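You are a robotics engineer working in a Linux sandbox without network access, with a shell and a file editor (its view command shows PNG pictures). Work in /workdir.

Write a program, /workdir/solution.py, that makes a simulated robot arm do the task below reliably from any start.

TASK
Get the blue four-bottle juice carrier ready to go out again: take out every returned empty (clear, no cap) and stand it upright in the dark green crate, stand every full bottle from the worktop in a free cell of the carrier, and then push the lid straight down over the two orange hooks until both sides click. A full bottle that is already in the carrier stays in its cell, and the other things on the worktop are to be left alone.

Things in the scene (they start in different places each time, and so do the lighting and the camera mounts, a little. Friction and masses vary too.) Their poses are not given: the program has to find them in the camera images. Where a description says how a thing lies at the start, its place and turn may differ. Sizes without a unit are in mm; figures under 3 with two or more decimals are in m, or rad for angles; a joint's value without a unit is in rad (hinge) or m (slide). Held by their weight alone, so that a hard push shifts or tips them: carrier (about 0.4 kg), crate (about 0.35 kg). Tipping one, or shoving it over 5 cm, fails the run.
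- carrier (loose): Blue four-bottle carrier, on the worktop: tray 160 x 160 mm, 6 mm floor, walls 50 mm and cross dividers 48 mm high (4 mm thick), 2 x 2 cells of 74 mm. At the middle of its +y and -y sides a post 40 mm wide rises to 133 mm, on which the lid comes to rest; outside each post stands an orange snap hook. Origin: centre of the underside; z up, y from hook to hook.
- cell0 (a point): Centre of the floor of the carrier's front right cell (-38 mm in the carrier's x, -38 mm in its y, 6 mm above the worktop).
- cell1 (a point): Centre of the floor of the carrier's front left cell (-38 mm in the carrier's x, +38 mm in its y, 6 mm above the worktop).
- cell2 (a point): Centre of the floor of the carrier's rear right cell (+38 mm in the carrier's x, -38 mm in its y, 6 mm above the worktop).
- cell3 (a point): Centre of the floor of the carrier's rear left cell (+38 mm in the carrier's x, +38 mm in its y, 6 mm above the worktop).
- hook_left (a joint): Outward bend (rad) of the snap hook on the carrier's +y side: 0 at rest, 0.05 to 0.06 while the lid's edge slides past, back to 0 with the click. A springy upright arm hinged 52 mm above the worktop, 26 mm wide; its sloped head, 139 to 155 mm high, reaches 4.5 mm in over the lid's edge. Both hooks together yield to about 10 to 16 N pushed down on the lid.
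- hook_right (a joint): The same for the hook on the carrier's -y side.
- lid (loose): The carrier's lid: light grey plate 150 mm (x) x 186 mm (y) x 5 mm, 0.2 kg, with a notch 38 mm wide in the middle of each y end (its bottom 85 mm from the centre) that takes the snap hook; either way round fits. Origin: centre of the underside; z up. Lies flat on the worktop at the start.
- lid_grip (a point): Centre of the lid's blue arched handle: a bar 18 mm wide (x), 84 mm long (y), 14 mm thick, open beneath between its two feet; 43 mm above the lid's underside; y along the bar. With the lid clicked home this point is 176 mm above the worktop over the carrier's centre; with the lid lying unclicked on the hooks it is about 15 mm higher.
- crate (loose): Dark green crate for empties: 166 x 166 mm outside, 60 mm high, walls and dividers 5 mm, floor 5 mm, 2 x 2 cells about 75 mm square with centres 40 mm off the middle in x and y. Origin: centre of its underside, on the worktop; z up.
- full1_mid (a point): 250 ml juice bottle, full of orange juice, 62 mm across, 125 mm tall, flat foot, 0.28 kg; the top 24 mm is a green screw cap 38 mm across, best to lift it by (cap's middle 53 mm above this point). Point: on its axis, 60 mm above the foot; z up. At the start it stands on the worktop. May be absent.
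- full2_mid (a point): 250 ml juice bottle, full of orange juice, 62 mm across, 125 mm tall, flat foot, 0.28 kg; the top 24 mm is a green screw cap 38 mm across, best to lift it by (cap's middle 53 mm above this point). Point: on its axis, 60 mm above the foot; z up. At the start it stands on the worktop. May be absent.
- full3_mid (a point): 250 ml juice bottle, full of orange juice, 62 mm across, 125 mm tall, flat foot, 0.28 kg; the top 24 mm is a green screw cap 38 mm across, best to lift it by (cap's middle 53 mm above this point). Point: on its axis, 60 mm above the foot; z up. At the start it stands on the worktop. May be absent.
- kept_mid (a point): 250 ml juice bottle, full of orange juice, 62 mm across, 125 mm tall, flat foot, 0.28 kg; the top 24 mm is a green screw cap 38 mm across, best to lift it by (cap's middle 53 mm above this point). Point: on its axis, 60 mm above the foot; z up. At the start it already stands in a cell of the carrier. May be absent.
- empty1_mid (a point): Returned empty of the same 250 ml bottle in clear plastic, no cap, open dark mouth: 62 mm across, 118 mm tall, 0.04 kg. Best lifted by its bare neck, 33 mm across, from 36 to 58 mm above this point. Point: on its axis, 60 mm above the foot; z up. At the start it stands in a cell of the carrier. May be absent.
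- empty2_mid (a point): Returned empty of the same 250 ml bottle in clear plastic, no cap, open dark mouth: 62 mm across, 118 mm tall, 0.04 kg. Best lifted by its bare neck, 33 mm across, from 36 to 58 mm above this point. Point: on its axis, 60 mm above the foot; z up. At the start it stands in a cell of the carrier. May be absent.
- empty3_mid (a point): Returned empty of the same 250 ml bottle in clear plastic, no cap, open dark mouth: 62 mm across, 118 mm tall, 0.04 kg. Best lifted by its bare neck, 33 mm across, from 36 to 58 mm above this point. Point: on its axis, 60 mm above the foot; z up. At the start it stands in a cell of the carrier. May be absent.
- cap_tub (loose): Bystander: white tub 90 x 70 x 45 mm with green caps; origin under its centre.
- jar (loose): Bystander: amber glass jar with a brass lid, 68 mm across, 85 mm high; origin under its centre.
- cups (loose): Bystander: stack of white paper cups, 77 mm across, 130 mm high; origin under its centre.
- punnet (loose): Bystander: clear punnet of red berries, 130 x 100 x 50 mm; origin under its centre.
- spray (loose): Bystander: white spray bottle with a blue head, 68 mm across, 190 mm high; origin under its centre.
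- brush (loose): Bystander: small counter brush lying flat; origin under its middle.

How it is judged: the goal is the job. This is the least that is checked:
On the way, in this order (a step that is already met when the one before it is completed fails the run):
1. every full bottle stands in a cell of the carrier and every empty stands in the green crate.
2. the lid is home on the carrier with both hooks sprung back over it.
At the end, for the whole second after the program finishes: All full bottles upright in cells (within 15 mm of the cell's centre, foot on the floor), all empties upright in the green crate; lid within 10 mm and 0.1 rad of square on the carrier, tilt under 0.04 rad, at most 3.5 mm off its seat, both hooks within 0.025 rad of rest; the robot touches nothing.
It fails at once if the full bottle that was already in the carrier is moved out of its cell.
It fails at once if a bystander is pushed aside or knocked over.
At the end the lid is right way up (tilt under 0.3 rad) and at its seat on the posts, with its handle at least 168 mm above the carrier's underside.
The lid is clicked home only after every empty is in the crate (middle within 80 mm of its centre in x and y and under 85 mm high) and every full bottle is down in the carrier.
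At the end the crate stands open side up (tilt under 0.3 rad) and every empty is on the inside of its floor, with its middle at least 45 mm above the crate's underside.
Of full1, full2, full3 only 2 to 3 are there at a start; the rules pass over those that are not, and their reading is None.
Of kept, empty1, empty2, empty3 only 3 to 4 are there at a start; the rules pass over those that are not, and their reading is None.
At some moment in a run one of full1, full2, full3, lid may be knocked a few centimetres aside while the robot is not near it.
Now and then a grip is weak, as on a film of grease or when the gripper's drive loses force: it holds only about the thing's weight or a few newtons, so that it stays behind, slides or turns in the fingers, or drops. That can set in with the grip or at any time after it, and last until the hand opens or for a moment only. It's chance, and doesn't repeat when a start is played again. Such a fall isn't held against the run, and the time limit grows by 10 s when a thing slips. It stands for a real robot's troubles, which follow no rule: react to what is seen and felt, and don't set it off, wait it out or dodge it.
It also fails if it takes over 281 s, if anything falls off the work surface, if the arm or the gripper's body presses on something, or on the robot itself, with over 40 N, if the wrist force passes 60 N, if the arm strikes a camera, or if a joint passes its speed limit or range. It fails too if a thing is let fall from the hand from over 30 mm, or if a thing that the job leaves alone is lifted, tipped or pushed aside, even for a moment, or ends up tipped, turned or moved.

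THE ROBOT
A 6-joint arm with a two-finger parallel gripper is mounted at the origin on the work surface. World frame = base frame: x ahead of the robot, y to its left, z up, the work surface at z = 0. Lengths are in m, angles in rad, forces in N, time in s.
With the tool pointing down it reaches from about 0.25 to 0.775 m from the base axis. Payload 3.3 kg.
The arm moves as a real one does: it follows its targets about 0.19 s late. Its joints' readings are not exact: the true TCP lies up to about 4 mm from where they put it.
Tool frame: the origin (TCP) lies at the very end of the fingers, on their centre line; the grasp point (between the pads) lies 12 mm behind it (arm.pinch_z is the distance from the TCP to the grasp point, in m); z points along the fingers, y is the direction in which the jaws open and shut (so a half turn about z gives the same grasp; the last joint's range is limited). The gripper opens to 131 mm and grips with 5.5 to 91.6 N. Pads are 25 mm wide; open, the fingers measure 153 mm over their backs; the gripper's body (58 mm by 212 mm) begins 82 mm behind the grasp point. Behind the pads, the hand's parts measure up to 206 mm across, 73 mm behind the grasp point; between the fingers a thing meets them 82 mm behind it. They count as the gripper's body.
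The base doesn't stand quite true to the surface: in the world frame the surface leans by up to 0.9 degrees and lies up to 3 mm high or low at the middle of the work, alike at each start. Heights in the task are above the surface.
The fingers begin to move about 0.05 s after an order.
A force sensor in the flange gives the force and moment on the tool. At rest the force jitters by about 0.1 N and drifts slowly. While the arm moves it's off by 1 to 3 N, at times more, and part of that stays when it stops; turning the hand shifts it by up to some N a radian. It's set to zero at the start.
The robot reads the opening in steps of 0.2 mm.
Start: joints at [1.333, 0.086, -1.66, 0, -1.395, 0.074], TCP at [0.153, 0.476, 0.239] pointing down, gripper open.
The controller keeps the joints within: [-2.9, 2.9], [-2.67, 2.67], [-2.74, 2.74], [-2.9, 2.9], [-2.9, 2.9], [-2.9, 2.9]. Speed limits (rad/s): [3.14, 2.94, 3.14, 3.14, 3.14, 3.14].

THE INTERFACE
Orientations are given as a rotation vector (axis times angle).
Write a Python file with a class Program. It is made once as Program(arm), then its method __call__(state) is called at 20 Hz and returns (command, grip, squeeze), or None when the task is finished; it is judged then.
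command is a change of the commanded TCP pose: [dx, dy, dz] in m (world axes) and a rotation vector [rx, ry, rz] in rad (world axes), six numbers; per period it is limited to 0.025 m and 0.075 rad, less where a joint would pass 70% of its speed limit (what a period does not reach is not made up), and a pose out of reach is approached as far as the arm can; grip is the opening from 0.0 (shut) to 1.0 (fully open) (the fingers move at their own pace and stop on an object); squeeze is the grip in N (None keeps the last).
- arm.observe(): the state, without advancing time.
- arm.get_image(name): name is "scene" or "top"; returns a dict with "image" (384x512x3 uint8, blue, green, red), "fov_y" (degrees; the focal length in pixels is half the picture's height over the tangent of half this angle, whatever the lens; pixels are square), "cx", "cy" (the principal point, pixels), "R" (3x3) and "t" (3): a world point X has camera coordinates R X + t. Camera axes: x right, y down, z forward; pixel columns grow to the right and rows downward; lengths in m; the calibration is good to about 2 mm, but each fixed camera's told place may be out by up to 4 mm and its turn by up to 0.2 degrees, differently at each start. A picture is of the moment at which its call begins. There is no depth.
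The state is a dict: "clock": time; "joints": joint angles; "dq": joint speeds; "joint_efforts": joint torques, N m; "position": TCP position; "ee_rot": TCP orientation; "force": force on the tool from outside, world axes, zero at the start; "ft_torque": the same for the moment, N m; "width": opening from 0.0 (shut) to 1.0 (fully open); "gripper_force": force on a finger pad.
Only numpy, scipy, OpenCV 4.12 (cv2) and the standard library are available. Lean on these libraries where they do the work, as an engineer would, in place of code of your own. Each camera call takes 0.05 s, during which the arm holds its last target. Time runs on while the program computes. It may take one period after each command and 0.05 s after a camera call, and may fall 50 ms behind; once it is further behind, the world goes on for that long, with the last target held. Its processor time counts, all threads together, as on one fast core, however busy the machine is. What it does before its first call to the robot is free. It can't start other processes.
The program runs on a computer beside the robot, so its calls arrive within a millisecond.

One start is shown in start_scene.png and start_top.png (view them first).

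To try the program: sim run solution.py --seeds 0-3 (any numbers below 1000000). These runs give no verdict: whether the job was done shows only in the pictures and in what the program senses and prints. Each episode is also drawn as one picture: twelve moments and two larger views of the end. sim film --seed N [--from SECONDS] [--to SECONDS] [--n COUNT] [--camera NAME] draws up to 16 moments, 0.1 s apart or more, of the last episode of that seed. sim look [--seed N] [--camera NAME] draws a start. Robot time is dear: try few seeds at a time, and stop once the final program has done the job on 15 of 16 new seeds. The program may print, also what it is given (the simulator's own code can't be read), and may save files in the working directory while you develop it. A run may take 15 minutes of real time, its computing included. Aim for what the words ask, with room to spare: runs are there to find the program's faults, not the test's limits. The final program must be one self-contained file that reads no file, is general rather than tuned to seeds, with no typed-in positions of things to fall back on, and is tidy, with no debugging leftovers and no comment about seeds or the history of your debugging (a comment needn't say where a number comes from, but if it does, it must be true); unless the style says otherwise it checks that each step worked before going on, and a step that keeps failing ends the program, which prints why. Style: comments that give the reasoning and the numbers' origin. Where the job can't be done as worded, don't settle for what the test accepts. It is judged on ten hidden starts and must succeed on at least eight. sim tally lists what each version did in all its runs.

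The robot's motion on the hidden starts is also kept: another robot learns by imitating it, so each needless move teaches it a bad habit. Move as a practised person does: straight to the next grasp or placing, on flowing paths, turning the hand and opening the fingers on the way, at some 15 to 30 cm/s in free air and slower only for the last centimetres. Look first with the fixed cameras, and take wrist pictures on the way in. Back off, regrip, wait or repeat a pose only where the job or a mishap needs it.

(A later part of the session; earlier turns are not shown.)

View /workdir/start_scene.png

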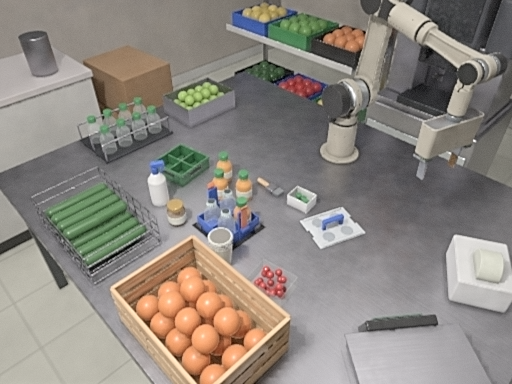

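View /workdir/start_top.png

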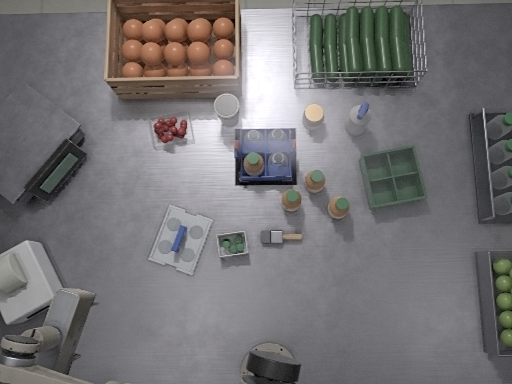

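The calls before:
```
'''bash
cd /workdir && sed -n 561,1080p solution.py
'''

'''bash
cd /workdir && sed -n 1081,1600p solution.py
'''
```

```text

    @property
    def yaw(self):
        return np.arctan2(self.axes[1, 0], self.axes[0, 0])

    @property
    def height(self):
        return self.origin[2] - surface(self.xy)

    @property
    def tilt(self):
        return np.arccos(min(self.axes[2, 2], 1.0))

    @property
    def on_worktop(self):
        return self.height < 0.005 and self.tilt < 0.06

    @property
    def marks(self):
        return "blue", box(self.origin, self.axes, [0.0], np.linspace(-0.035, 0.035, 6), [0.045])


def find_tray(view, colour, edges):
    fits = []
    for patch in view.blobs(colour > 0.08, 0.045, 600)[:2]:
        centre = cv2.minAreaRect(patch.astype(np.float32))[0]
        rough = [fit(view, edges, [*centre, yaw], 0.018, 0.09, rounds=1) for yaw in np.radians(np.arange(-40, 41, 10))]
        fits.append(fit(view, edges, best(rough), 0.006, 0.04))
    return best(fits, TRAY_SCORE)


def find_carrier(view):
    pose = find_tray(view, view.blue, CARRIER_EDGES)
    if pose is not None:  # the tray is square; the orange hooks tell which way it stands
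        heads = np.array([[0.0, 0.087], [0.0, -0.087]])
        orange = [view.sample(view.orange, at(place(pose, heads @ turn(a)), 0.148)).min() for a in (0, np.pi / 2)]
        pose[2] += np.pi / 2 * np.argmax(orange)
    return pose


def blue_bars(view, height=0.04):
    """Flat poses, y along each, of the small blue patches: the lid's handle and the spray's head."""
    poses = []
    for patch in view.blobs(view.blue > 0.07, height, 25, 600):
        across = np.linalg.eigh(np.cov(patch.T))[1][:, 0]
        poses.append(np.array([*patch.mean(axis=0), np.arctan2(across[1], across[0])]))
    return poses


def find_lid(view):
    """Flat pose of the lid, taken to lie on the worktop."""
    return best([fit(view, LID_EDGES, bar, 0.012, 0.12) for bar in blue_bars(view)], LID_SCORE)


def find_lid_in_space(top, scene):
    """The lid wherever it rests: the top camera gives a line of sight, the other the height."""
    def score(origin, axes, moves):
        return sum(edge_scores(view, LID_EDGES, origin, axes, moves) for view in (top, scene)) / 2

    nudges = np.random.default_rng(0).normal(size=(60, 6)) * np.repeat([0.003, 0.06], 3)
    fits = []
    for tilts in (np.zeros((1, 2)), np.vstack([ring(0.25, 6), ring(0.5, 10)])):
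        for bar in blue_bars(top):
            rough = []
            for height in np.arange(0.04, 0.21, 0.008):
                handle = at(top.regauge(bar, 0.04, height), height)
                for tilt in tilts:
                    axes = yawed(bar[2]) @ rotation([*tilt, 0.0])
                    origin = handle - 0.04 * axes[:, 2]
                    rough.append(((origin, axes), score(origin, axes, nudges).max()))
            fits += [fit_in_space(score, *pose, np.repeat([0.003, 0.06], 3))
                     for pose, _ in sorted(rough, key=lambda found: found[1])[-2:]]
        if best(fits, LID_SCORE + 0.08):  # clearly found lying about level
            break
    pose = best(fits, LID_SCORE)
    if pose is None:
        return None
    lid = Lid(*pose)
    return Lid.flat(fit(top, LID_EDGES, [*lid.xy, lid.yaw], 0.004, 0.03)[0]) if lid.on_worktop else lid


def find_caps(view):
    """Plan positions of the full bottles in plain view, taken to stand on the worktop."""
    caps = []
    for patch in view.blobs(view.green > 0.08, CAP_MIDDLE, 45, 260):
        square = patch.mean(axis=0) + grid(*[np.linspace(-0.03, 0.03, 31)] * 2)
        green = view.sample(view.greenness, at(square, CAP_MIDDLE))
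        weight = np.clip(green / max(np.percentile(green, 90), 1.0) * 2.5 - 0.75, 1e-9, 1)
        xy = np.average(square.reshape(-1, 2), axis=0, weights=weight.ravel())
        # Juice round the near side tells a bottle from the loose caps in the tub.
        juice = np.mean(view.sample(view.orange, at(xy + ring(0.024), 0.085)) > 0.06)
        if juice > 0.3 and view.sees(xy, CAP_MIDDLE, 0.03):
            caps.append(xy)
    return caps


def find_mouth(view, xy, floor, expected=False):
    """Plan position of an upright empty near xy, by its dark mouth in a pale ring.

    Light falling into the mouth can make it faint, so less is asked of one that is expected.
    """
    span = 0.010 if floor else 0.035  # only a cell keeps it in place
    pose = best([fit(view, MOUTH_EDGES, [*xy, 0.0], span, height=floor)], MOUTH_SCORE - 0.17 * expected)
    return None if pose is None else pose[:2]


def find_bystanders(top, scene, bottles, flat_poses):
    """Columns (x, y, radius, top), as high as both pictures show something other than worktop.

    The bottles and the things at the flat poses are left out.
    """
    def shapes(view):
        edges = cv2.morphologyEx(np.uint8(view.busy), cv2.MORPH_CLOSE, np.ones((5, 5)))
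        outlines, _ = cv2.findContours(edges, cv2.RETR_EXTERNAL, cv2.CHAIN_APPROX_SIMPLE)
        return cv2.erode(cv2.drawContours(np.zeros_like(edges), outlines, -1, 1, cv2.FILLED), np.ones((3, 3)))

    above, aside = shapes(top), shapes(scene)
    above[cv2.dilate(top.mask([bottle.solid for bottle in bottles]), np.ones((7, 7))) | top.hidden > 0] = 0
    xy = grid(np.arange(0.1, 0.86, 0.008), np.arange(-0.6, 0.6, 0.008)).reshape(-1, 2)
    xy = xy[top.sample(above, at(xy, 0.01)) > 0]
    for pose in flat_poses:
        xy = xy[np.abs((xy - pose[:2]) @ turn(pose[2])).max(axis=1) > 0.112]
    heights = np.arange(0.01, CLUTTER_TOP, 0.01)
    filled = [top.sample(above, at(xy, z)) & scene.sample(aside, at(xy, z)) for z in heights]
    tops = 0.01 * np.cumprod(filled, axis=0).sum(axis=0)
    return np.c_[xy, 0.06 * tops, tops][tops > 0]  # the radius allows for the cups' flare


def find_stray(above, aside, full, props, least):
    """A bottle in any attitude, from the changes in the top and scene pictures.

    props are the plan positions of the things that can hold a bottle off the worktop.
    """
    top = above.view

    def score(middles, axes):
        evidence = (above.bottle_scores(middles, axes, full) + aside.bottle_scores(middles, axes, full)) / 2
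        # None is sunk into the worktop, and one that nothing props up either lies or stands on it.
        gap, rise = ground_gap(middles, axes), np.abs(axes[..., 2])
        unsupported = 8 * np.maximum(gap - 0.002, 0) + 0.6 * np.minimum(rise, np.arccos(np.minimum(rise, 1)))
        propped = dist(middles[..., None, :], props).min(axis=-1) < 0.14
        return evidence - 15 * np.maximum(-gap - 0.002, 0) - np.where(propped, 0, unsupported)

    def moved_score(middle, frame, moves):
        return score(middle + moves[:, :3], rotation(moves[:, 3:]) @ frame[:, 2])

    # From above, try every heading wherever there are edges that were not there before.
    likely = (cv2.blur(np.linalg.norm(above.edges, axis=2), (25, 25)) > 0.08) & above.open
    if full:
        likely &= cv2.dilate(above.orange, np.ones((15, 15))) > 0.06
    spots = [xy for xy in top.lift(np.argwhere(likely[::2, ::2])[:, ::-1] * 2, BOTTLE_RADIUS) if in_work_area(xy)]
    if not spots:
        return None
    spots = at(spots, BOTTLE_RADIUS)
    headings = np.c_[ring(1.0), np.zeros(24)]
    attitudes = np.vstack([headings * np.cos(rise) + UP * np.sin(rise) for rise in np.linspace(-1.5, 1.5, 11)])
    promise = np.max([above.bottle_scores(spots, heading, full) for heading in headings], axis=0)
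    fits = []
    for _ in range(12):
        spot = spots[promise.argmax()]
        promise[dist(spots, spot) < 0.02] = 0
        # Lying on the worktop is the likeliest rest and gets a head start.
        heading = headings[score(spot, headings).argmax()]
        pose, value = fit_in_space(moved_score, spot, aligning(UP, heading), [0.005, 0.005, 0, 0, 0, 0.15])
        fits.append((pose, value + 0.03))
        # Otherwise slide along the top camera's line of sight, trying every attitude.
        rough = []
        for height in np.arange(BOTTLE_RADIUS, 0.14, 0.008):
            middle = at(top.regauge(spot, BOTTLE_RADIUS, height), height)
            scores = score(middle, attitudes)
            rough.append(((middle, aligning(UP, attitudes[scores.argmax()])), scores.max()))
        fits.append(fit_in_space(moved_score, *best(rough), np.repeat([0.005, 0.15], 3)))
    pose = best(fits, least)
    return None if pose is None else Stray(full, pose[0], pose[1][:, 2])


class HandEye:
    """Where the top camera sees things, less where the joints would read them.

    A Gaussian process over the worktop, fitted to sightings of the hand.
    """

    def __init__(self):
        self.places, self.shifts, self.covers = np.zeros((0, 2)), [], []
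        self.weights = np.zeros((0, 2))

    def kernel(self, points):
        """The camera's error is much the same everywhere; the arm's changes with its pose."""
        return 0.005 ** 2 + 0.003 ** 2 * np.exp(-0.5 * (dist(points[..., None, :], self.places) / 0.3) ** 2)

    def offset(self, point):
        return np.r_[self.kernel(point) @ self.weights, 0.0]

    def to_arm(self, point):
        return point - self.offset(point)

    def to_camera(self, point):
        return point + self.offset(point)

    def sight(self, view, tcp, axes):
        frame = yawed(jaw_yaw(axes) - np.pi / 2)
        shell = HAND_SHELL.copy()
        # On the side facing the camera the silhouette is the shell's lower edge.
        facing = np.sum(shell[:, 3:] * ((view.eye - tcp) @ frame - shell[:, :3])[:, :2], axis=1) > 0
        shell[facing, 2] = HAND_SHELL_BOTTOM
        # The shell is beige, its top and most of the background grey; brightness can step either way.
        edges = [(HAND_TOP, "warmth", 1, 4), (shell, "warmth", -1, 4), (HAND_TOP, "luma", 0, 15), (shell, "luma", 0, 15)]
        edges = view.visible(edges, tcp, frame, view.mask(arm_solids(tcp, axes)[2:]))
        if edges is None:
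            return
        moves = flat_moves(0.016, count=33)
        scores = edge_scores(view, edges, tcp, frame, moves)
        # The spread of the near-best shifts says in which direction this sighting is sure.
        weights = np.exp((scores - scores.max()) / 0.012)
        self.places = np.vstack([self.places, tcp[:2]])
        self.shifts.append(np.average(moves[:, :2], axis=0, weights=weights))
        self.covers.append(np.cov(moves[:, :2].T, aweights=weights, ddof=0) / 2 + np.eye(2) * 0.0007 ** 2)
        kernel, covers, doubt = self.kernel(self.places), np.array(self.covers), 1.0
        for _ in range(3):  # reweighted, so that a false sighting counts for little
            system = np.kron(kernel, np.eye(2)) + block_diag(*(covers * doubt))
            self.weights = np.linalg.solve(system, np.ravel(self.shifts)).reshape(-1, 2)
            misses = self.shifts - kernel @ self.weights
            doubt = 1 + np.einsum("ni,nij,nj->n", misses, np.linalg.inv(covers), misses)[:, None, None] / 4


# ---------------------------------------------------------------- what is where

class World:
    """The things on the worktop, in the top camera's coordinates.  What the hand holds is left out."""

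    def __init__(self, top, scene):
        carrier, crate, lid = find_carrier(top), find_tray(top, top.green, CRATE_EDGES), find_lid(top)
        for name, pose in (("carrier", carrier), ("crate", crate), ("lid", lid)):
            if pose is None:
                raise GiveUp(f"cannot find the {name}")
        self.carrier = Tray(carrier, score_at(top, CARRIER_EDGES, carrier), CARRIER_EDGES, 0.0385, 0.006, 0.050)
        self.crate = Tray(crate, score_at(top, CRATE_EDGES, crate), CRATE_EDGES, 0.040, 0.005, 0.060)
        self.trays = self.carrier, self.crate
        self.lid = Lid.flat(lid)
        self.sprays = [bar[:2] for bar in blue_bars(top, SPRAY_TOP - 0.015)
                       if dist(bar, lid) > 0.09 and dist(bar, carrier) > 0.14]
        self.bottles = self.upright_bottles(top, [self.carrier])
        self.first_solids = [bottle.solid for bottle in self.bottles]
        self.stock = {full: self.count(full) for full in (True, False)}
        # The pixel shift that makes the scene camera agree with the top one.
        shifts = [scene.project(at(fit(scene, edges, pose, 0.025)[0], 0.0)) - scene.project(at(pose, 0.0))
                  for edges, pose in ((CARRIER_EDGES, carrier), (CRATE_EDGES, crate), (LID_EDGES, lid))]
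        self.scene_shift = np.median(shifts, axis=0)
        scene.centre += self.scene_shift
        self.bystanders = find_bystanders(top, scene, self.bottles, (carrier, crate, lid))
        self.first_views = top, scene
        self.surveyed_scene = scene

    def count(self, full):
        return sum(bottle.full == full for bottle in self.bottles)

    def missing(self):
        """The kinds of bottle (full or not) of which one is not accounted for."""
        return [full for full in (True, False) if self.count(full) < self.stock[full]]

    def home(self, bottle):
        return self.carrier if bottle.full else self.crate

    def lid_over_carrier(self, tolerance):
        """Whether the lid is up on the carrier and square to it, within (x, y, yaw) tolerances."""
        lid, pose = self.lid, self.carrier.pose
        if lid is None or lid.height < LID_SEAT - 0.008:
            return False
        return np.all(np.abs([*(lid.xy - pose[:2]) @ turn(pose[2]), half_turn(lid.yaw - pose[2])]) < tolerance)

    def lid_is_home(self):
        """Both notches nearer their seats than the 15 mm higher at which they lie on the hooks."""
        return (self.lid_over_carrier([0.01, 0.01, 0.1])
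                and self.lid.height + 0.085 * abs(self.lid.axes[2, 1]) < LID_SEAT + 0.007)

    # ---- keeping it up to date

    def upright_bottles(self, top, trays):
        bottles = [Bottle(True, xy) for xy in find_caps(top)]
        for tray in trays:
            for cell, centre in enumerate(tray.cells):
                capped = next((bottle for bottle in bottles if dist(bottle.xy, centre) < 0.016), None)
                if capped:
                    capped.xy = top.regauge(capped.xy, CAP_MIDDLE, CAP_MIDDLE + tray.floor)
                    capped.tray, capped.cell = tray, cell
                elif top.sees(centre, 0.124, 0.025) and (xy := find_mouth(top, centre, tray.floor)) is not None:
                    bottles.append(Bottle(False, xy, tray, cell))
        return bottles

    def track_trays(self, top):
        """Move each tray, with its bottles, to where its edges fit clearly better, if anywhere near."""
        if self.lid and not self.lid.on_worktop:
            top.hidden |= top.mask([box(self.lid.origin, self.lid.axes, (-0.078, 0.078), (-0.096, 0.096), (0.0, 0.005))])
        for tray in self.trays:
            edges, plain = (top.visible(tray.edges, at(tray.pose, 0.0), yawed(tray.pose[2]), share=share)
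                            for share in (0.16, 0.55))
            # A glimpse past the hand shows a large shift of the carrier; the crate's edges are too faint.
            if not plain and not (edges and tray is self.carrier):
                continue
            # Filling a tray costs its edges up to a quarter of their score; a shift of 3 mm, a sixth more.
            stay = score_at(top, edges, tray.pose)
            gain = 1.5 if not plain else 1.25 if tray is self.crate else 0.9 if tray.glimpsed else 1.1
            if gain * stay > 1.05 * tray.score:
                continue
            if stay > 0.7 * tray.score and not (plain and tray.glimpsed):
                fits = [fit(top, edges, tray.pose, 0.005, 0.03)]
            elif plain:
                fits = [fit(top, edges, start, 0.036, 0.12) for start in (tray.pose, tray.first_pose)]
            else:  # any wider, and one of the few edges in view could be taken for its neighbour
                fits = [fit(top, edges, tray.pose, 0.015, 0.1)]
            pose = best(fits, max(gain * stay, (0.6 if plain else 0.7) * tray.score))
            if pose is not None:
                for bottle in self.bottles:
                    if bottle.tray is tray:
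                        bottle.xy = place(pose, (bottle.xy - tray.pose[:2]) @ turn(tray.pose[2]))
                tray.pose, tray.glimpsed = pose, not plain

    def survey(self, top, scene):
        """Find anew all that is in view; what is not is taken to be where it was."""
        self.surveyed_scene = scene
        if self.lid is None or not self.lid.on_worktop:
            self.lid = find_lid_in_space(top, scene)
        elif top.sees(self.lid.xy, 0.04, 0.07):
            pose = find_lid(top)
            self.lid = None if pose is None else Lid.flat(pose)
        self.track_trays(top)

        def known(bottle, others):
            return any(dist(bottle.xy, other.xy) < 0.025 and bottle.full == other.full for other in others)

        def stands(bottle):
            """From above, a fallen bottle's cap can pass for a standing one's; not from the side."""
            if not bottle.tray and any(tray.covers(bottle.xy, BOTTLE_RADIUS - 0.005) for tray in self.trays):
                return False
            colour, points = bottle.marks
            return np.mean(scene.sample(getattr(scene, colour), points + bottle.floor * UP) > 0.08) > 0.6

        seen = [b for b in self.upright_bottles(top, self.trays) if not b.full or known(b, self.bottles) or stands(b)]
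        for bottle in self.bottles:
            if known(bottle, seen):
                continue
            if not top.sees(bottle.xy, CAP_MIDDLE + bottle.floor, 0.035):
                seen.append(bottle)
            elif not bottle.full and (xy := find_mouth(top, bottle.xy, bottle.floor, expected=True)) is not None:
                seen.append(Bottle(False, xy, bottle.tray, bottle.cell))
        self.bottles = seen

    def track(self, top):
        """Follow the full bottles and the lid, any of which may be knocked aside and drag a tray along."""
        self.track_trays(top)
        caps = find_caps(top)
        fulls = [bottle for bottle in self.bottles if bottle.full]
        newcomers = [xy for xy in caps if all(dist(xy, bottle.xy) > 0.016 for bottle in fulls)]
        for bottle in fulls:
            found = [xy for xy in caps if dist(xy, bottle.xy) <= 0.016]
            if not found and top.sees(bottle.xy, CAP_MIDDLE + bottle.floor, 0.04):
                found = [xy for xy in newcomers if dist(xy, bottle.xy) < 0.11 and not bottle.tray]
                if not found:
                    raise Mishap("a full bottle is not where it should be", bottle.xy)
            if found and not bottle.tray:
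                bottle.xy = found[0]
        lid = self.lid
        if lid and lid.on_worktop and top.sees(lid.xy, 0.04, 0.07):
            pose, score = fit(top, LID_EDGES, [*lid.xy, lid.yaw], 0.003, 0.02, rounds=2)
            pose = pose if score > LID_SCORE else find_lid(top)
            if pose is not None:
                lid.origin, lid.axes = at(pose, 0.0), yawed(pose[2])

    def has_left(self, thing, scene):
        """Whether the scene camera, which saw a thing's colour in its place before, no longer does."""
        colour, points = thing.marks
        before, now = (view.sample(getattr(view, colour), points) for view in (self.surveyed_scene, scene))
        telling = (before > 0.12) & (scene.sample(scene.hidden, points) == 0)
        return np.count_nonzero(telling & (now < before / 3)) >= 3

    def find_stray(self, top, scene, full, least):
        known = [bottle.solid for bottle in self.bottles]
        changes = [Change(view, first, known, self.first_solids) for view, first in zip((top, scene), self.first_views)]
        props = [tray.pose[:2] for tray in self.trays] + ([self.lid.xy] if self.lid else [])
        return find_stray(*changes, full, np.array(props), least)

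    # ---- room to move

    def tall_things(self):
        """Columns (x, y, radius, top) round the hooks with their posts, the spray and the lid."""
        posts = place(self.carrier.pose, grid([-0.012, 0.0, 0.012], [-0.084, 0.084]).reshape(-1, 2))
        columns = [(*xy, 0.009, HOOK_TOP) for xy in posts] + [(*xy, 0.045, SPRAY_TOP) for xy in self.sprays]
        if self.lid:
            columns.append((*self.lid.xy, 0.09, self.lid.height + max(0.05, LID_RADIUS * np.sin(self.lid.tilt))))
        return np.array(columns)

    def obstacles(self, besides=None):
        """Columns round all that is known to stand on the worktop."""
        columns = [self.tall_things(), self.bystanders]
        for bottle in self.bottles:
            if bottle is not besides:
                columns += [(*bottle.xy, 0.021, CLUTTER_TOP), (*bottle.xy, BOTTLE_RADIUS, 0.085)]
        walls = grid([-0.08, 0.0, 0.08], np.linspace(-0.08, 0.08, 11)).reshape(-1, 2)
        for tray in self.trays:
            columns += [(*xy, 0.004, tray.rim) for xy in place(tray.pose, np.vstack([walls, walls[:, ::-1]]))]
        return np.vstack(columns)

    def skyline(self, xy, radius):
        """Height to stay above at each point, for a thing of this radius."""
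        columns = self.tall_things()
        near = dist(xy[:, None], columns) < columns[:, 2] + radius + 0.01
        return np.maximum(near * columns[:, 3], CLUTTER_TOP).max(axis=1) + HEADROOM

    def bare_spot(self, top):
        """The plainest patch of worktop on an arc near the base, where a leaning hand has room."""
        spots = np.vstack([ring(radius, 60) for radius in (0.29, 0.33)])
        spots = spots[spots[:, 0] > 0.1]
        patches = at(spots[:, None] + np.vstack([ring(radius) for radius in np.linspace(0.01, 0.1, 10)]), 0.02)

        clutter = top.sample(np.where(top.hidden > 0, self.first_views[0].busy, top.busy), patches).mean(axis=1)
        room = np.minimum(dist(spots[:, None], self.obstacles()).min(axis=1), 0.2)
        return spots[np.argmin(3 * clutter - room + 0.02 * np.abs(spots[:, 1]))]

    def next_transfer(self, start):
        """First (bottle, cell) of the order of work with the shortest way round, ending at the lid."""
        cells = {tray: [tuple(xy) for xy in tray.cells] for tray in self.trays}

        def search(here, todo, free):
            if not todo:
                return math.dist(here, self.lid.xy), None
            options = [(math.inf, None)]
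            for bottle in todo:
                tray, xy = self.home(bottle), tuple(bottle.xy)
                ways = [(math.dist(xy, cells[tray][cell]), cell) for owner, cell in free if owner is tray]
                if ways:
                    way, cell = min(ways)
                    rest, _ = search(cells[tray][cell], [other for other in todo if other is not bottle],
                                     free - {(tray, cell)} | {(bottle.tray, bottle.cell)})
                    options.append((math.dist(here, xy) + way + rest, (bottle, cell)))
            return min(options, key=lambda option: option[0])

        todo = [bottle for bottle in self.bottles if bottle.tray is not self.home(bottle)]
        free = {(tray, cell) for tray in self.trays for cell in range(4)} - {(b.tray, b.cell) for b in self.bottles}
        length, transfer = search(tuple(start[:2]), todo, free)
        if length == math.inf:
            raise GiveUp("there are more bottles than free cells")
        return transfer


def crowding(obstacles, tcp, axes, opening):
    """By how much the open fingers, the hand and the wrist lack a 12 mm gap to the obstacles."""
    sides = np.outer([-1, 1], [opening / 2, opening / 2 + 0.011]).ravel()
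    points = np.vstack([box(tcp, axes, (-0.0125, 0.0125), sides, (0.0, -0.03, -0.06)),
                        box(tcp, axes, (-0.03, 0.03), np.linspace(-0.106, 0.106, 9), (-0.085, -0.14, -0.2)),
                        box(tcp, axes, (-0.04, 0.04), (-0.04, 0.04), (-0.27, -WRIST_LENGTH))])
    near = obstacles[(obstacles[:, 3] > points[:, 2].min() - 0.012)
                     & (dist(obstacles, tcp) < dist(points, tcp).max() + obstacles[:, 2] + 0.012)]
    gaps = np.maximum(dist(points[:, None], near) - near[:, 2], points[:, 2:] - near[:, 3])
    return 0.012 - gaps.min(initial=0.012)


def stray_opening(along):
    """Opening for a grip this far above a bottle's foot: round its body, or snug round its top."""
    return BODY_OPENING if along < 0.08 else BOTTLE_OPENING - 0.006


@dataclass
class Hold:
    """Where a held bottle's foot is and where its axis points, in the hand's frame."""
    foot: np.ndarray
    axis: np.ndarray

    def pose(self, foot, axes):
        """The TCP pose, with these axes, that brings the foot to a point."""
        return foot - axes @ self.foot, axes


# ---------------------------------------------------------------- paths

def line(start, goal):
    return np.linspace(start, goal, int(np.linalg.norm(goal - start) / 0.002) + 2)


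def arch(start, goal, floor):
    """Up, over and down in one curve, as low as floor(xy) allows once 4 mm away from either end."""
    length = dist(start, goal)
    run, rise = min(length / 2, 0.08), 0.05
    along = np.linspace(0, 1, 200)
    xy = start[:2] + along[:, None] * (goal - start)[:2]
    from_end = np.minimum(along, 1 - along) * length
    need = np.where(from_end > 0.004, floor(xy), 0.0)
    sag = rise * (1 - np.sqrt(np.minimum(from_end / max(run, 1e-6), 1))) ** 2  # of the rounded corners
    top = np.max(need + sag * (need > np.where(along < 0.5, start[2], goal[2])))
    corners = [np.r_[end[:2], max(top, end[2])] for end in (start, goal)]
    t = np.linspace(0, 1, 50)[:, None]
    halves = []
    for end, corner, other in zip((start, goal), corners, corners[::-1]):
        foot = corner - UP * min(rise, corner[2] - end[2])
        head = corner + (other - corner) * run / max(length, 1e-6)
        halves.append(np.vstack([line(end, foot), (1 - t) ** 2 * foot + 2 * t * (1 - t) * corner + t ** 2 * head]))
    return np.vstack([halves[0], line(halves[0][-1], halves[1][-1]), halves[1][::-1]])


class Path:
    """A curve timed for speed, acceleration and joint limits.

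    The hand turns on the way across, or all along if `across` is false.  `slow` lists
    (length, speed) limits for the end of the curve.
    """

    def __init__(self, points, axes, goal_axes, slow=(), across=True):
        swing = Rotation.from_matrix(goal_axes @ axes.T).as_rotvec()
        steps = np.linalg.norm(np.diff(points, axis=0), axis=1)
        share = np.r_[0, np.cumsum((dist(points[1:], points[:-1]) if across else steps) + 1e-7)]
        share /= share[-1]
        share = share * share * (3 - 2 * share)
        # One measure of progress for both: at cruising speed the hand turns at TURN_RATE.
        turns = np.diff(share) * np.linalg.norm(swing) * CRUISE / TURN_RATE
        progress = np.r_[0, np.cumsum(np.hypot(steps, turns) + 1e-9)]
        s, ds = np.linspace(0, progress[-1], int(progress[-1] / 0.0015) + 5, retstep=True)
        self.points = np.stack([np.interp(s, progress, column) for column in points.T], axis=1)
        self.frames = rotation(np.interp(s, progress, share)[:, None] * swing) @ axes
        self.to_go = np.interp(s, progress, steps.sum() - np.r_[0, np.cumsum(steps)])
        joints = joint_angles(self.points, self.frames)
        self.feasible = within_range(joints)
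```

```text
        curvature = np.linalg.norm(np.gradient(np.gradient(self.points, ds, axis=0), ds, axis=0), axis=1)
        joint_rate = np.abs(np.gradient(joints, ds, axis=0)).max(axis=1)
        speed = np.minimum(np.sqrt(1.0 / (curvature + 1e-6)),  # 1 m/s^2 sideways
                           1.25 / (joint_rate + 1e-6))         # rad/s, so that no step is cut short
        for last, most in [(np.inf, CRUISE), *slow]:
            speed = np.where(self.to_go < last, np.minimum(speed, most), speed)
        speed[[0, -1]] = 0.0
        ramp = 2 * ACCELERATION * s
        speed = np.sqrt(np.maximum(np.minimum(np.minimum.accumulate(speed ** 2 - ramp) + ramp,
                                              np.minimum.accumulate((speed ** 2 + ramp)[::-1])[::-1] - ramp), 0))
        self.times = np.r_[0, np.cumsum(2 * ds / (speed[1:] + speed[:-1]))]
        self.duration = self.times[-1] + 0.15

    def time_at(self, to_go):
        return np.interp(to_go, self.to_go[::-1], self.times[::-1])

    def pose(self, time):
        """Averaged over 0.15 s, because a jerk makes the joints lag unequally and the TCP swerve."""
        index = np.interp(time - np.linspace(0, 0.15, 7), self.times, np.arange(len(self.times))).mean()
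        low = min(int(index), len(self.points) - 2)
        blend = np.array([low + 1 - index, index - low])
        axes = Rotation.from_matrix(np.tensordot(blend, self.frames[low:low + 2], 1)).as_matrix()
        return blend @ self.points[low:low + 2], axes


# ---------------------------------------------------------------- the arm's basic moves

class Mover:
    """Moves, grips and pictures.  Poses are in the top camera's coordinates unless said otherwise."""

    def __init__(self, arm):
        self.arm = arm
        self.hand_eye = HandEye()
        self.world = None
        self.state = None
        self.lifts = []                  # the last readings of the upward force
        self.target = self.axes = None   # the commanded pose, as the joints read it
        self.opening, self.squeeze = FULL_OPENING, EMPTY_SQUEEZE
        self.held_width = None           # of what is carried
        self.lift_off = None             # TCP height above which that has left its support

    def sense(self, state):
        self.state = state
        self.lifts = self.lifts[-15:] + [state["force"][2]]

    @property
    def width(self):
        return self.state["width"] * FULL_OPENING

    @property
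    def here(self):
        return self.hand_eye.to_camera(self.target)

    def adopt_pose(self):
        self.target = np.array(self.state["position"])
        self.axes = rotation(self.state["ee_rot"])

    # ---- pictures

    def view(self, camera):
        """A picture with the arm masked out.  One from above is also a sighting of the hand."""
        state = self.arm.observe()
        shift = self.world.scene_shift if self.world and camera == "scene" else (0.0, 0.0)
        view = View(self.arm.get_image(camera), shift)
        view.tcp, view.axes = state["position"], rotation(state["ee_rot"])
        if camera == "top" and view.axes[2, 2] < -0.999:
            self.hand_eye.sight(view, view.tcp, view.axes)
        view.hidden = view.mask(arm_solids(self.hand_eye.to_camera(view.tcp), view.axes))
        return view

    # ---- paths

    def over(self, poses, radius=0.05, hang=0.0, slow=()):
        """The quickest arch to one of the poses, for something that hangs below the fingertips."""
        paths = []
        for goal, axes in poses:
            reach = radius if min(self.axes[2, 2], axes[2, 2], key=abs) < -0.98 else 0.2  # a leaning hand is wide
            points = arch(self.target, self.hand_eye.to_arm(goal),
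                          lambda xy: surface(xy) + self.world.skyline(xy, reach) + hang)
            nearest = min(0.26, *np.hypot(*points[[0, -1], :2].T))  # keep off the base
            points[:, :2] *= np.maximum(nearest / np.hypot(*points[:, :2].T), 1.0)[:, None]
            paths.append(Path(points, self.axes, axes, slow))
        paths = [path for path in paths if path.feasible]
        if not paths:
            raise GiveUp(f"cannot reach {np.round(goal, 2)}")
        return min(paths, key=lambda path: path.duration)

    def straight(self, goal, axes, slow=()):
        """A straight line to a point given as the joints read it."""
        return Path(line(self.target, goal), self.axes, axes, slow, across=False)

    def follow(self, path, aim=None, watch=None, looks=(), limit=None, let_go=None, tolerance=0.003):
        """Run a path and wait for the arm to arrive.

        The end is bent towards aim(); watch() is called with each length in `looks` to go.  An
        upward force over `limit` on the way down stops the arm, and opens the fingers to `let_go`.
        """
        look_times = sorted(path.time_at(to_go) for to_go in looks if to_go < path.to_go[0] - 0.02)
        time, bend, rest, looked = 0.0, np.zeros(3), None, False
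        while time < path.duration or (time < path.duration + 0.6
                                       and np.linalg.norm(self.state["position"] - self.target) > tolerance):
            # A picture takes a period with the target held, so the steps on both sides are longer.
            look = bool(look_times) and time >= look_times[0] and not looked
            time += PERIOD * (1.5 if look or looked else 1.0)
            point, axes = path.pose(time)
            if aim:
                bend += np.clip(aim() - path.points[-1] - bend, -0.002, 0.002)
            yield from self.step(point + bend, axes)
            if limit and dist(point, path.points[-1]) < 0.006:
                rest = np.median(self.lifts) if rest is None else rest  # the sensor's zero wanders
                if self.lifts[-1] - rest > limit:
                    if let_go:
                        self.held_width, self.opening = None, let_go
                    yield from self.rush(np.r_[self.target[:2], self.state["position"][2]])
                    raise Blocked("met something on the way down")
            looked = look
            if look:
                look_times.pop(0)
                watch()

    def rush(self, point):
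        """Put the target at a point as fast as commands allow, to call off a move under way."""
        while (length := np.linalg.norm(point - self.target)) > 1e-6:
            yield from self.step(self.target + (point - self.target) * min(0.02 / length, 1.0), self.axes)

    def hold(self, periods):
        for _ in range(periods):
            yield from self.step(self.target, self.axes)

    def step(self, point, axes):
        """One period: command a pose, then check the grip on what is carried."""
        change = np.r_[point - self.target, Rotation.from_matrix(axes @ self.axes.T).as_rotvec()]
        self.target, self.axes = point, axes
        yield change, self.opening / FULL_OPENING, self.squeeze
        if self.held_width and self.width < self.held_width - 0.005:
            raise Mishap("it slipped out of the fingers")
        if self.held_width and self.lift_off is not None:
            if self.state["position"][2] > self.lift_off:
                self.lift_off = None
            elif self.state["gripper_force"] < 0.88 * self.squeeze:
                raise WeakGrip("the grip has gone weak")

    # ---- fingers

    def grip(self, width, squeeze):
        """Close on something of this width.  The wait for the fingers is used for a picture."""
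        self.opening, self.squeeze = 0.0, squeeze
        yield from self.hold(1)
        self.world.track_trays(self.view("top"))
        for _ in range(15):
            before = self.width
            yield from self.hold(1)
            if abs(self.width - before) < 0.0005 and (self.state["gripper_force"] > 0.5 * squeeze or self.width < 0.005):
                break
        if abs(self.width - width) > 0.006:
            raise Mishap("the fingers did not close on it")
        self.held_width, self.lift_off = width, self.state["position"][2] + 0.0015

    def release(self, opening):
        """Open the fingers; returns the picture from above taken meanwhile."""
        self.held_width, self.opening = None, opening
        yield from self.hold(1)
        top = self.view("top")
        for _ in range(10):
            if self.width > opening - 0.012:
                return top
            yield from self.hold(1)
        raise Mishap("the fingers did not open")

    def carry(self, path, **how):
        """Follow a path with something in the hand.  A grip felt to fail before lift-off is taken anew."""
        start, axes, width = self.target, self.axes, self.held_width
        for retry in (True, True, False):
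            if not retry:
                self.lift_off = None
            try:
                return (yield from self.follow(path, **how))
            except WeakGrip as mishap:
                print(f"{self.state['clock']:.1f} s: {mishap}")
                self.held_width, self.opening = None, width + 0.014
                yield from self.rush(start)
                yield from self.hold(5)
                yield from self.follow(self.straight(start, axes))
                yield from self.grip(width, self.squeeze)


# ---------------------------------------------------------------- the job

class Program(Mover):
    def __init__(self, arm):
        super().__init__(arm)
        self.steps = self.run()
        self.last_top = None
        self.tried_grasps = []  # on fallen bottles

    def __call__(self, state):
        self.sense(state)
        return next(self.steps, None)

    def run(self):
        self.adopt_pose()
        try:
            self.world = World(self.view("top"), self.view("scene"))
            yield from self.work()
            print("done: the bottles are exchanged and the lid is seen to be home")
        except GiveUp as reason:
            print("giving up:", reason)

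    def work(self):
        world, stray = self.world, None
        for _ in range(MAX_ROUNDS):
            site = None
            try:
                if stray:
                    yield from self.stand_up(stray)
                else:
                    while transfer := world.next_transfer(self.target):
                        yield from self.move_bottle(*transfer)
                    yield from self.close_carrier()
            except Mishap as mishap:
                print(f"{self.state['clock']:.1f} s: {mishap}")
                site = mishap.site
            stray = yield from self.look_again(self.here if site is None else site)
            if world.lid_is_home():
                if stray or world.next_transfer(self.target):
                    raise GiveUp("the lid is on, but a bottle is out of place")
                return
        raise GiveUp("too many mishaps")

    # ---- bottles

    def move_bottle(self, bottle, cell):
        world = self.world
        tray = world.home(bottle)
        # A bottle gripped off centre stays off centre.  If the hand does not turn while carrying
        # it, what is left of the camera's error cancels between the pick and the cell.
        axes = self.roomy_axes(bottle, bottle.xy, tray.cells[cell])
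        yield from self.reach(bottle, lambda: at(bottle.xy, bottle.floor + BOTTLE_GRIP), axes, BOTTLE_OPENING)
        world.bottles.remove(bottle)
        yield from self.grip(*((0.038, FULL_SQUEEZE) if bottle.full else (0.033, EMPTY_SQUEEZE)))

        def goal():
            return at(tray.cells[cell], tray.floor + 0.001 + BOTTLE_GRIP)

        poses = [(goal(), axes) for axes in either_way(self.roomy_axes(bottle, tray.cells[cell]))]
        path = self.over(poses, BOTTLE_RADIUS, BOTTLE_GRIP, slow=[(tray.rim - tray.floor + 0.004, 0.07)])
        try:
            yield from self.carry(path, aim=lambda: self.hand_eye.to_arm(goal()), limit=TOUCH_FORCE, tolerance=0.0015,
                                  watch=lambda: world.track_trays(self.view("top")), looks=[0.2] if bottle.full else [])
        except Blocked:
            # One that slid in the fingers meets the floor early, but by less than a cap's height.
            # Higher up it is the rim: the bottle has turned in the fingers, or the tray has moved.
            if self.state["position"][2] > path.points[-1, 2] + 0.024:
                hold = yield from self.inspect(bottle.full)
                world.bottles.append(Bottle(bottle.full, (yield from self.set_upright(hold, BOTTLE_OPENING))))
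                raise Mishap("the bottle caught on the cell's rim, and is set down to be gripped anew")
        world.bottles.append(Bottle(bottle.full, tray.cells[cell], tray, cell))
        world.track((yield from self.release(BOTTLE_OPENING)))

    def roomy_axes(self, bottle, *spots):
        """The least turn of the hand that leaves it room at these spots, the first foremost."""
        now, obstacles = jaw_yaw(self.axes), self.world.obstacles(besides=bottle)
        found, least = None, np.inf
        for swing in sorted(np.linspace(-1.6, 1.6, 33), key=abs):
            if abs(swing) > least:
                break
            axes = hand_axes(now + swing)
            cost = abs(swing) + sum(weight * crowding(obstacles, at(xy, BOTTLE_GRIP + 0.003), axes, BOTTLE_OPENING)
                                    for weight, xy in zip((300, 100), spots))
            if cost < least:
                found, least = axes, cost
        return found

    def inspect(self, full):
        """Lift a held bottle past the scene camera, to see how it has turned about the jaws' axis."""
        swing, slide, aside = grid(np.linspace(-0.7, 0.7, 57), np.linspace(-0.002, 0.016, 4),
                                   [-0.003, 0.0, 0.003]).reshape(-1, 3).T
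        pinch = -PINCH * UP
        axis = rotation(np.outer(swing, [0.0, 1.0, 0.0])) @ -UP
        feet = pinch - axis * (BOTTLE_GRIP + PINCH + slide)[:, None] + np.outer(aside, [1.0, 0.0, 0.0])
        scores = []

        def watch():
            scene = self.view("scene")
            middles = self.hand_eye.to_camera(scene.tcp) + (feet + BOTTLE_MIDDLE * axis) @ scene.axes.T
            scores.append(Change(scene, self.world.first_views[1]).bottle_scores(middles, axis @ scene.axes.T, full))

        # A clear bottle is faint, so several pictures against different backgrounds are added up.
        yield from self.follow(self.straight(self.target + 0.08 * UP, self.axes, [(np.inf, 0.1)]),
                               watch=watch, looks=(0.05, 0.03, 0.01))
        watch()
        found = np.sum(scores, axis=0).argmax()
        return Hold(feet[found], axis[found])

    def stand_up(self, stray):
        """Stand a fallen bottle on a bare spot, by turning the hand about the jaws' axis.

        The hand can lean only so far each way, so a bottle that has to be taken from straight
        above is first laid on that spot, and there gripped anew from over its top.
        """
        along, tcp, axes = self.stray_grasp(stray)
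        self.opening = stray_opening(along)
        by_body = self.opening == BODY_OPENING
        path = self.over([(tcp, axes) for axes in either_way(axes)], slow=[(0.06, 0.06), (0.035, 0.025)])
        yield from self.follow(path, limit=TOUCH_FORCE)
        yield from self.grip(*((2 * BOTTLE_RADIUS, FULL_SQUEEZE) if by_body else (0.0355, FIRM_SQUEEZE)))
        foot = stray.middle - BOTTLE_MIDDLE * stray.axis
        hold = Hold((foot - tcp) @ self.axes, stray.axis @ self.axes)
        spot = self.world.bare_spot(self.last_top)
        if -hold.axis[2] < np.cos(MAX_LEAN):
            hold = yield from self.lay_and_regrip(hold, spot)
        self.world.bottles.append(Bottle(stray.full, (yield from self.set_upright(hold, BODY_OPENING, spot))))

    def stray_grasp(self, stray):
        """Where along a fallen bottle to grip it, and the hand's pose, with the jaws across its axis."""
        jaws, obstacles = unit(np.cross(stray.axis, UP) + 1e-9), self.world.obstacles()
        level = hand_axes(np.arctan2(jaws[1], jaws[0]))
        options = []
        for along, lean, roll in product((0.018, 0.030, 0.045, 0.060, 0.110), np.linspace(-0.8, 0.8, 9),
                                         np.linspace(-1.2, 1.2, 7)):
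            axes = rotation(roll * stray.axis) @ rotation(lean * jaws) @ level
            tcp = stray.middle + (along - BOTTLE_MIDDLE) * stray.axis + PINCH * axes[:, 2]
            lean_now, lean_after = np.arccos(np.clip(-axes[:, 2] @ np.c_[UP, stray.axis], -1, 1))
            regrip = lean_after > MAX_LEAN  # for which the jaws have to be level
            if lean_now > MAX_LEAN or lean_after > np.pi / 2 + MAX_LEAN or regrip and abs(roll) > 0.01:
                continue
            if any(within_range(joint_angles(np.array([tcp, tcp + 0.2 * UP]), np.array([way, way])))
                   for way in either_way(axes)):
                tried = sum(np.linalg.norm(tcp - other) < 0.01 for other in self.tried_grasps)
                cost = (300 * crowding(obstacles, tcp, axes, stray_opening(along)) + 0.5 * lean_now + regrip
                        + 15 * abs(along - BOTTLE_MIDDLE) + tried)
                options.append(((along, tcp, axes), -cost))
        grasp = best(options, -7.0)
        if grasp is None:
            raise GiveUp("no room to grip the fallen bottle")
        self.tried_grasps.append(grasp[1])
        return grasp

    def lay_and_regrip(self, hold, spot):
        axis = self.axes @ hold.axis
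        level = aligning(axis, unit(axis * [1, 1, 0])) @ self.axes
        middle, poses = at(spot, BOTTLE_RADIUS), []
        for way in (-1, 1):  # across the line from the base, where the hand can lean both ways
            heading = np.r_[way * unit(spot)[::-1] * [-1, 1], 0.0]
            swing = np.arctan2(heading[1], heading[0]) - np.arctan2(axis[1], axis[0])
            poses.append(hold.pose(middle - BOTTLE_MIDDLE * heading, yawed(swing) @ level))
        yield from self.set_down(poses, BODY_OPENING)
        heading = self.axes @ hold.axis
        axes = aligning(self.axes[:, 2], -unit(heading + UP)) @ self.axes
        tcp = middle + PINCH * axes[:, 2]
        yield from self.follow(self.straight(self.hand_eye.to_arm(tcp), axes), limit=TOUCH_FORCE)
        yield from self.grip(2 * BOTTLE_RADIUS, FULL_SQUEEZE)
        return Hold((middle - BOTTLE_MIDDLE * heading - tcp) @ axes, heading @ axes)

    def set_upright(self, hold, opening, spot=None):
        """Stand the held bottle on a bare spot, which is returned."""
        spot = self.world.bare_spot(self.view("top")) if spot is None else spot
        upright = aligning(self.axes @ hold.axis, UP) @ self.axes
        obstacles = self.world.obstacles()
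        poses = [hold.pose(at(spot, 0.0), yawed(swing) @ upright) for swing in np.linspace(-np.pi, np.pi, 16, endpoint=False)]
        gaps = [crowding(obstacles, *pose, opening) for pose in poses]
        yield from self.set_down([pose for pose, gap in zip(poses, gaps) if gap < min(gaps) + 0.002], opening)
        return spot

    def set_down(self, poses, opening):
        """Lower a bottle whose place in the hand is known only roughly until it touches, and let go."""
        path = self.over([(tcp - 0.008 * UP, axes) for tcp, axes in poses], 0.1, 0.12, [(0.035, 0.04), (0.016, 0.01)])
        try:
            yield from self.carry(path, limit=TOUCH_FORCE, let_go=opening)
        except Blocked:
            pass
        yield from self.release(opening)

    # ---- the lid

    def close_carrier(self):
        world = self.world
        lid, carrier = world.lid, world.carrier
        in_the_hooks = world.lid_over_carrier([0.005, 0.003, 0.06])
        yield from self.reach(lid, lambda: lid.origin + lid.axes[:, 2] * LID_GRIP, lid.axes @ hand_axes(0.0), LID_OPENING)
        world.lid = None
        yield from self.grip(0.018, FIRM_SQUEEZE)
        # Aim below the seat, as the arm gives a little, and let the force say when to stop.  The
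        # hooks yield softly, but the posts are a hard stop and are met at a creep.
        overshoot = 0.008
        goal = at(carrier.pose, LID_SEAT + LID_GRIP - overshoot)
        ride = HOOK_TOP - LID_SEAT + overshoot
        slow = [(ride + 0.016, 0.05), (ride, 0.03), (overshoot, 0.01)]
        yaw = jaw_yaw(self.axes)
        axes = hand_axes(yaw + half_turn(carrier.pose[2] - yaw))
        offsets = [self.hand_eye.offset(goal)]

        def watch():
            """The hooks catch the lid only within 3 to 4 mm, so see where it really is in the hand."""
            top = self.view("top")
            expected = top.tcp + offsets[0] - LID_GRIP * UP
            edges = top.visible(LID_EDGES[:2], expected, yawed(jaw_yaw(top.axes)))
            if edges:
                pose, score = fit(top, edges, [*expected[:2], jaw_yaw(top.axes)], 0.006, height=expected[2] - surface(expected))
                if score > LID_SCORE:
                    offsets.append(np.r_[pose[:2] - top.tcp[:2], 0.0])

        guidance = dict(aim=lambda: goal - np.mean(offsets, axis=0), watch=watch, looks=(ride + 0.06, ride + 0.02))
        if in_the_hooks:  # one side may have clicked, so it must not be lifted: just press
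            end = self.target - LID_GRIP * lid.axes[:, 2] + np.r_[carrier.pose[:2] - lid.xy, 0.0]
            path, guidance = self.straight(np.r_[end[:2], goal[2]], axes, [(np.inf, 0.012)]), {}
        elif dist(lid.xy, goal) < 0.08:  # caught on top of a hook, which leaves the other end free
            above = goal - offsets[0] + (ride + 0.045) * UP
            yield from self.carry(self.straight(np.r_[self.target[:2], above[2]], self.axes, [(np.inf, 0.06)]))
            yield from self.follow(self.straight(above, axes))
            path = self.straight(goal - offsets[0], axes, slow)
        else:
            hang = LID_GRIP + LID_RADIUS * np.sin(lid.tilt)
            path = self.over([(goal, way) for way in either_way(axes)], LID_RADIUS, hang, slow)
        try:
            yield from self.carry(path, limit=SEAT_FORCE, let_go=LID_OPENING, **guidance)
        except Blocked:
            pass
        yield from self.release(LID_OPENING)
        world.lid = Lid.flat(carrier.pose, LID_SEAT)

    # ---- reaching and looking

    def reach(self, thing, grasp, axes, opening):
        """Go to the grasp of a thing with open fingers, watching on the way that it stays put."""
        world, planned = self.world, grasp()
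        self.opening = opening
        loose = thing.on_worktop if thing is world.lid else thing.full
        _, marks = thing.marks

        def watch():
            top = world.first_views[0]
            covered = top.sample(top.mask(arm_solids(self.state["position"], self.axes)), marks).any()
            if loose and covered:
                moved = world.has_left(thing, self.view("scene"))
            else:
                world.track(self.view("top"))
                moved = dist(grasp(), planned) > (0.008 if loose else 0.015)
            if moved:
                raise Mishap("the thing to pick up has been moved", grasp())

        path = self.over([(planned, way) for way in either_way(axes)], slow=[(0.02, 0.09)])
        # Pictures make the motion ripple, so they are taken only while they are of use.
        looks = list(np.arange(0.055, 1.0 if len(self.hand_eye.places) < 4 else 0.3 if loose else 0.0, 0.075))
        if not loose:  # a knock on a full bottle in the carrier shifts the empties too
            looks.append(0.0)
        yield from self.follow(path, aim=lambda: self.hand_eye.to_arm(grasp()), watch=watch, looks=looks, limit=TOUCH_FORCE)

    def clear_view(self, points):
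        """Move just far enough for both cameras to see the points."""
        world, yaw = self.world, jaw_yaw(self.axes)
        height = max(self.here[2], 0.22, world.skyline(self.here[None, :2], 0.05)[0] + 0.02)
        spots = self.here[:2] + np.vstack([ring(radius, 12) for radius in (0.1, 0.18, 0.26, 0.36, 0.5)])
        poses = [(np.r_[xy, height], hand_axes(yaw)) for xy in spots if xy[0] > 0.1 and 0.27 < np.hypot(*xy) < 0.68]
        if self.here[2] > CLUTTER_TOP + HEADROOM and self.axes[2, 2] < -0.999:
            poses.append((self.here, self.axes))

        def cost(pose):
            covered = [view.sample(view.mask(arm_solids(*pose)), points).mean() / 255 for view in world.first_views]
            return dist(pose[0], self.here) + 4 * covered[0] + 2 * covered[1]

        tcp, axes = min(poses, key=cost)
        yield from self.follow(self.over([(tcp, way) for way in either_way(axes)]))
        yield from self.hold(2)
        if np.linalg.norm(self.state["position"] - self.target) > 0.004:  # the controller cut a step short
            self.adopt_pose()

    def look_again(self, site):
        """Take stock, looking further afield while something is lost.  Returns a fallen bottle, if any."""
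        world = self.world
        self.held_width = None
        self.opening = max(self.opening, BOTTLE_OPENING)
        around = site[:2] + np.vstack([ring(radius, 16) for radius in np.linspace(0.02, 0.42, 11)])
        around = np.array([xy for xy in around if in_work_area(xy)])
        points = np.vstack([at(around[dist(around, site) < 0.07], z) for z in (0.05, 0.14)])
        for attempt in range(5):
            yield from self.clear_view(points)
            top, scene = self.view("top"), self.view("scene")
            self.last_top = top
            world.survey(top, scene)
            lost = world.missing()
            if not lost and world.lid:
                return None
            if lost and attempt:
                stray = world.find_stray(top, scene, lost[0], STRAY_SCORE - 0.04 * (attempt - 1))
                if stray and (yield from self.at_rest(stray, top)):
                    if stray.axis[2] < 0.95 or stray.middle[2] > BOTTLE_MIDDLE + 0.015:
                        return stray
                    xy = None if stray.full else find_mouth(top, stray.middle[:2], 0.0)
                    world.bottles.append(Bottle(stray.full, stray.middle[:2] if xy is None else xy))
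                    if not world.missing() and world.lid:
                        return None
            points = at(around, 0.05)
            covered = top.sample(top.hidden, points) > 0
            points = points[covered] if attempt and covered.any() else points[dist(points, site) < 0.25]
        raise GiveUp("cannot find a dropped bottle" if world.missing() else "cannot find the lid right way up")

    def at_rest(self, stray, before):
        """Whether a fallen bottle, which may still be rolling, is where it was found."""
        yield from self.hold(1)
        then, now = (Change(view, self.world.first_views[0]).bottle_scores(stray.middle[None], stray.axis, stray.full)[0]
                     for view in (before, self.view("top")))
        return now > 0.8 * then
```

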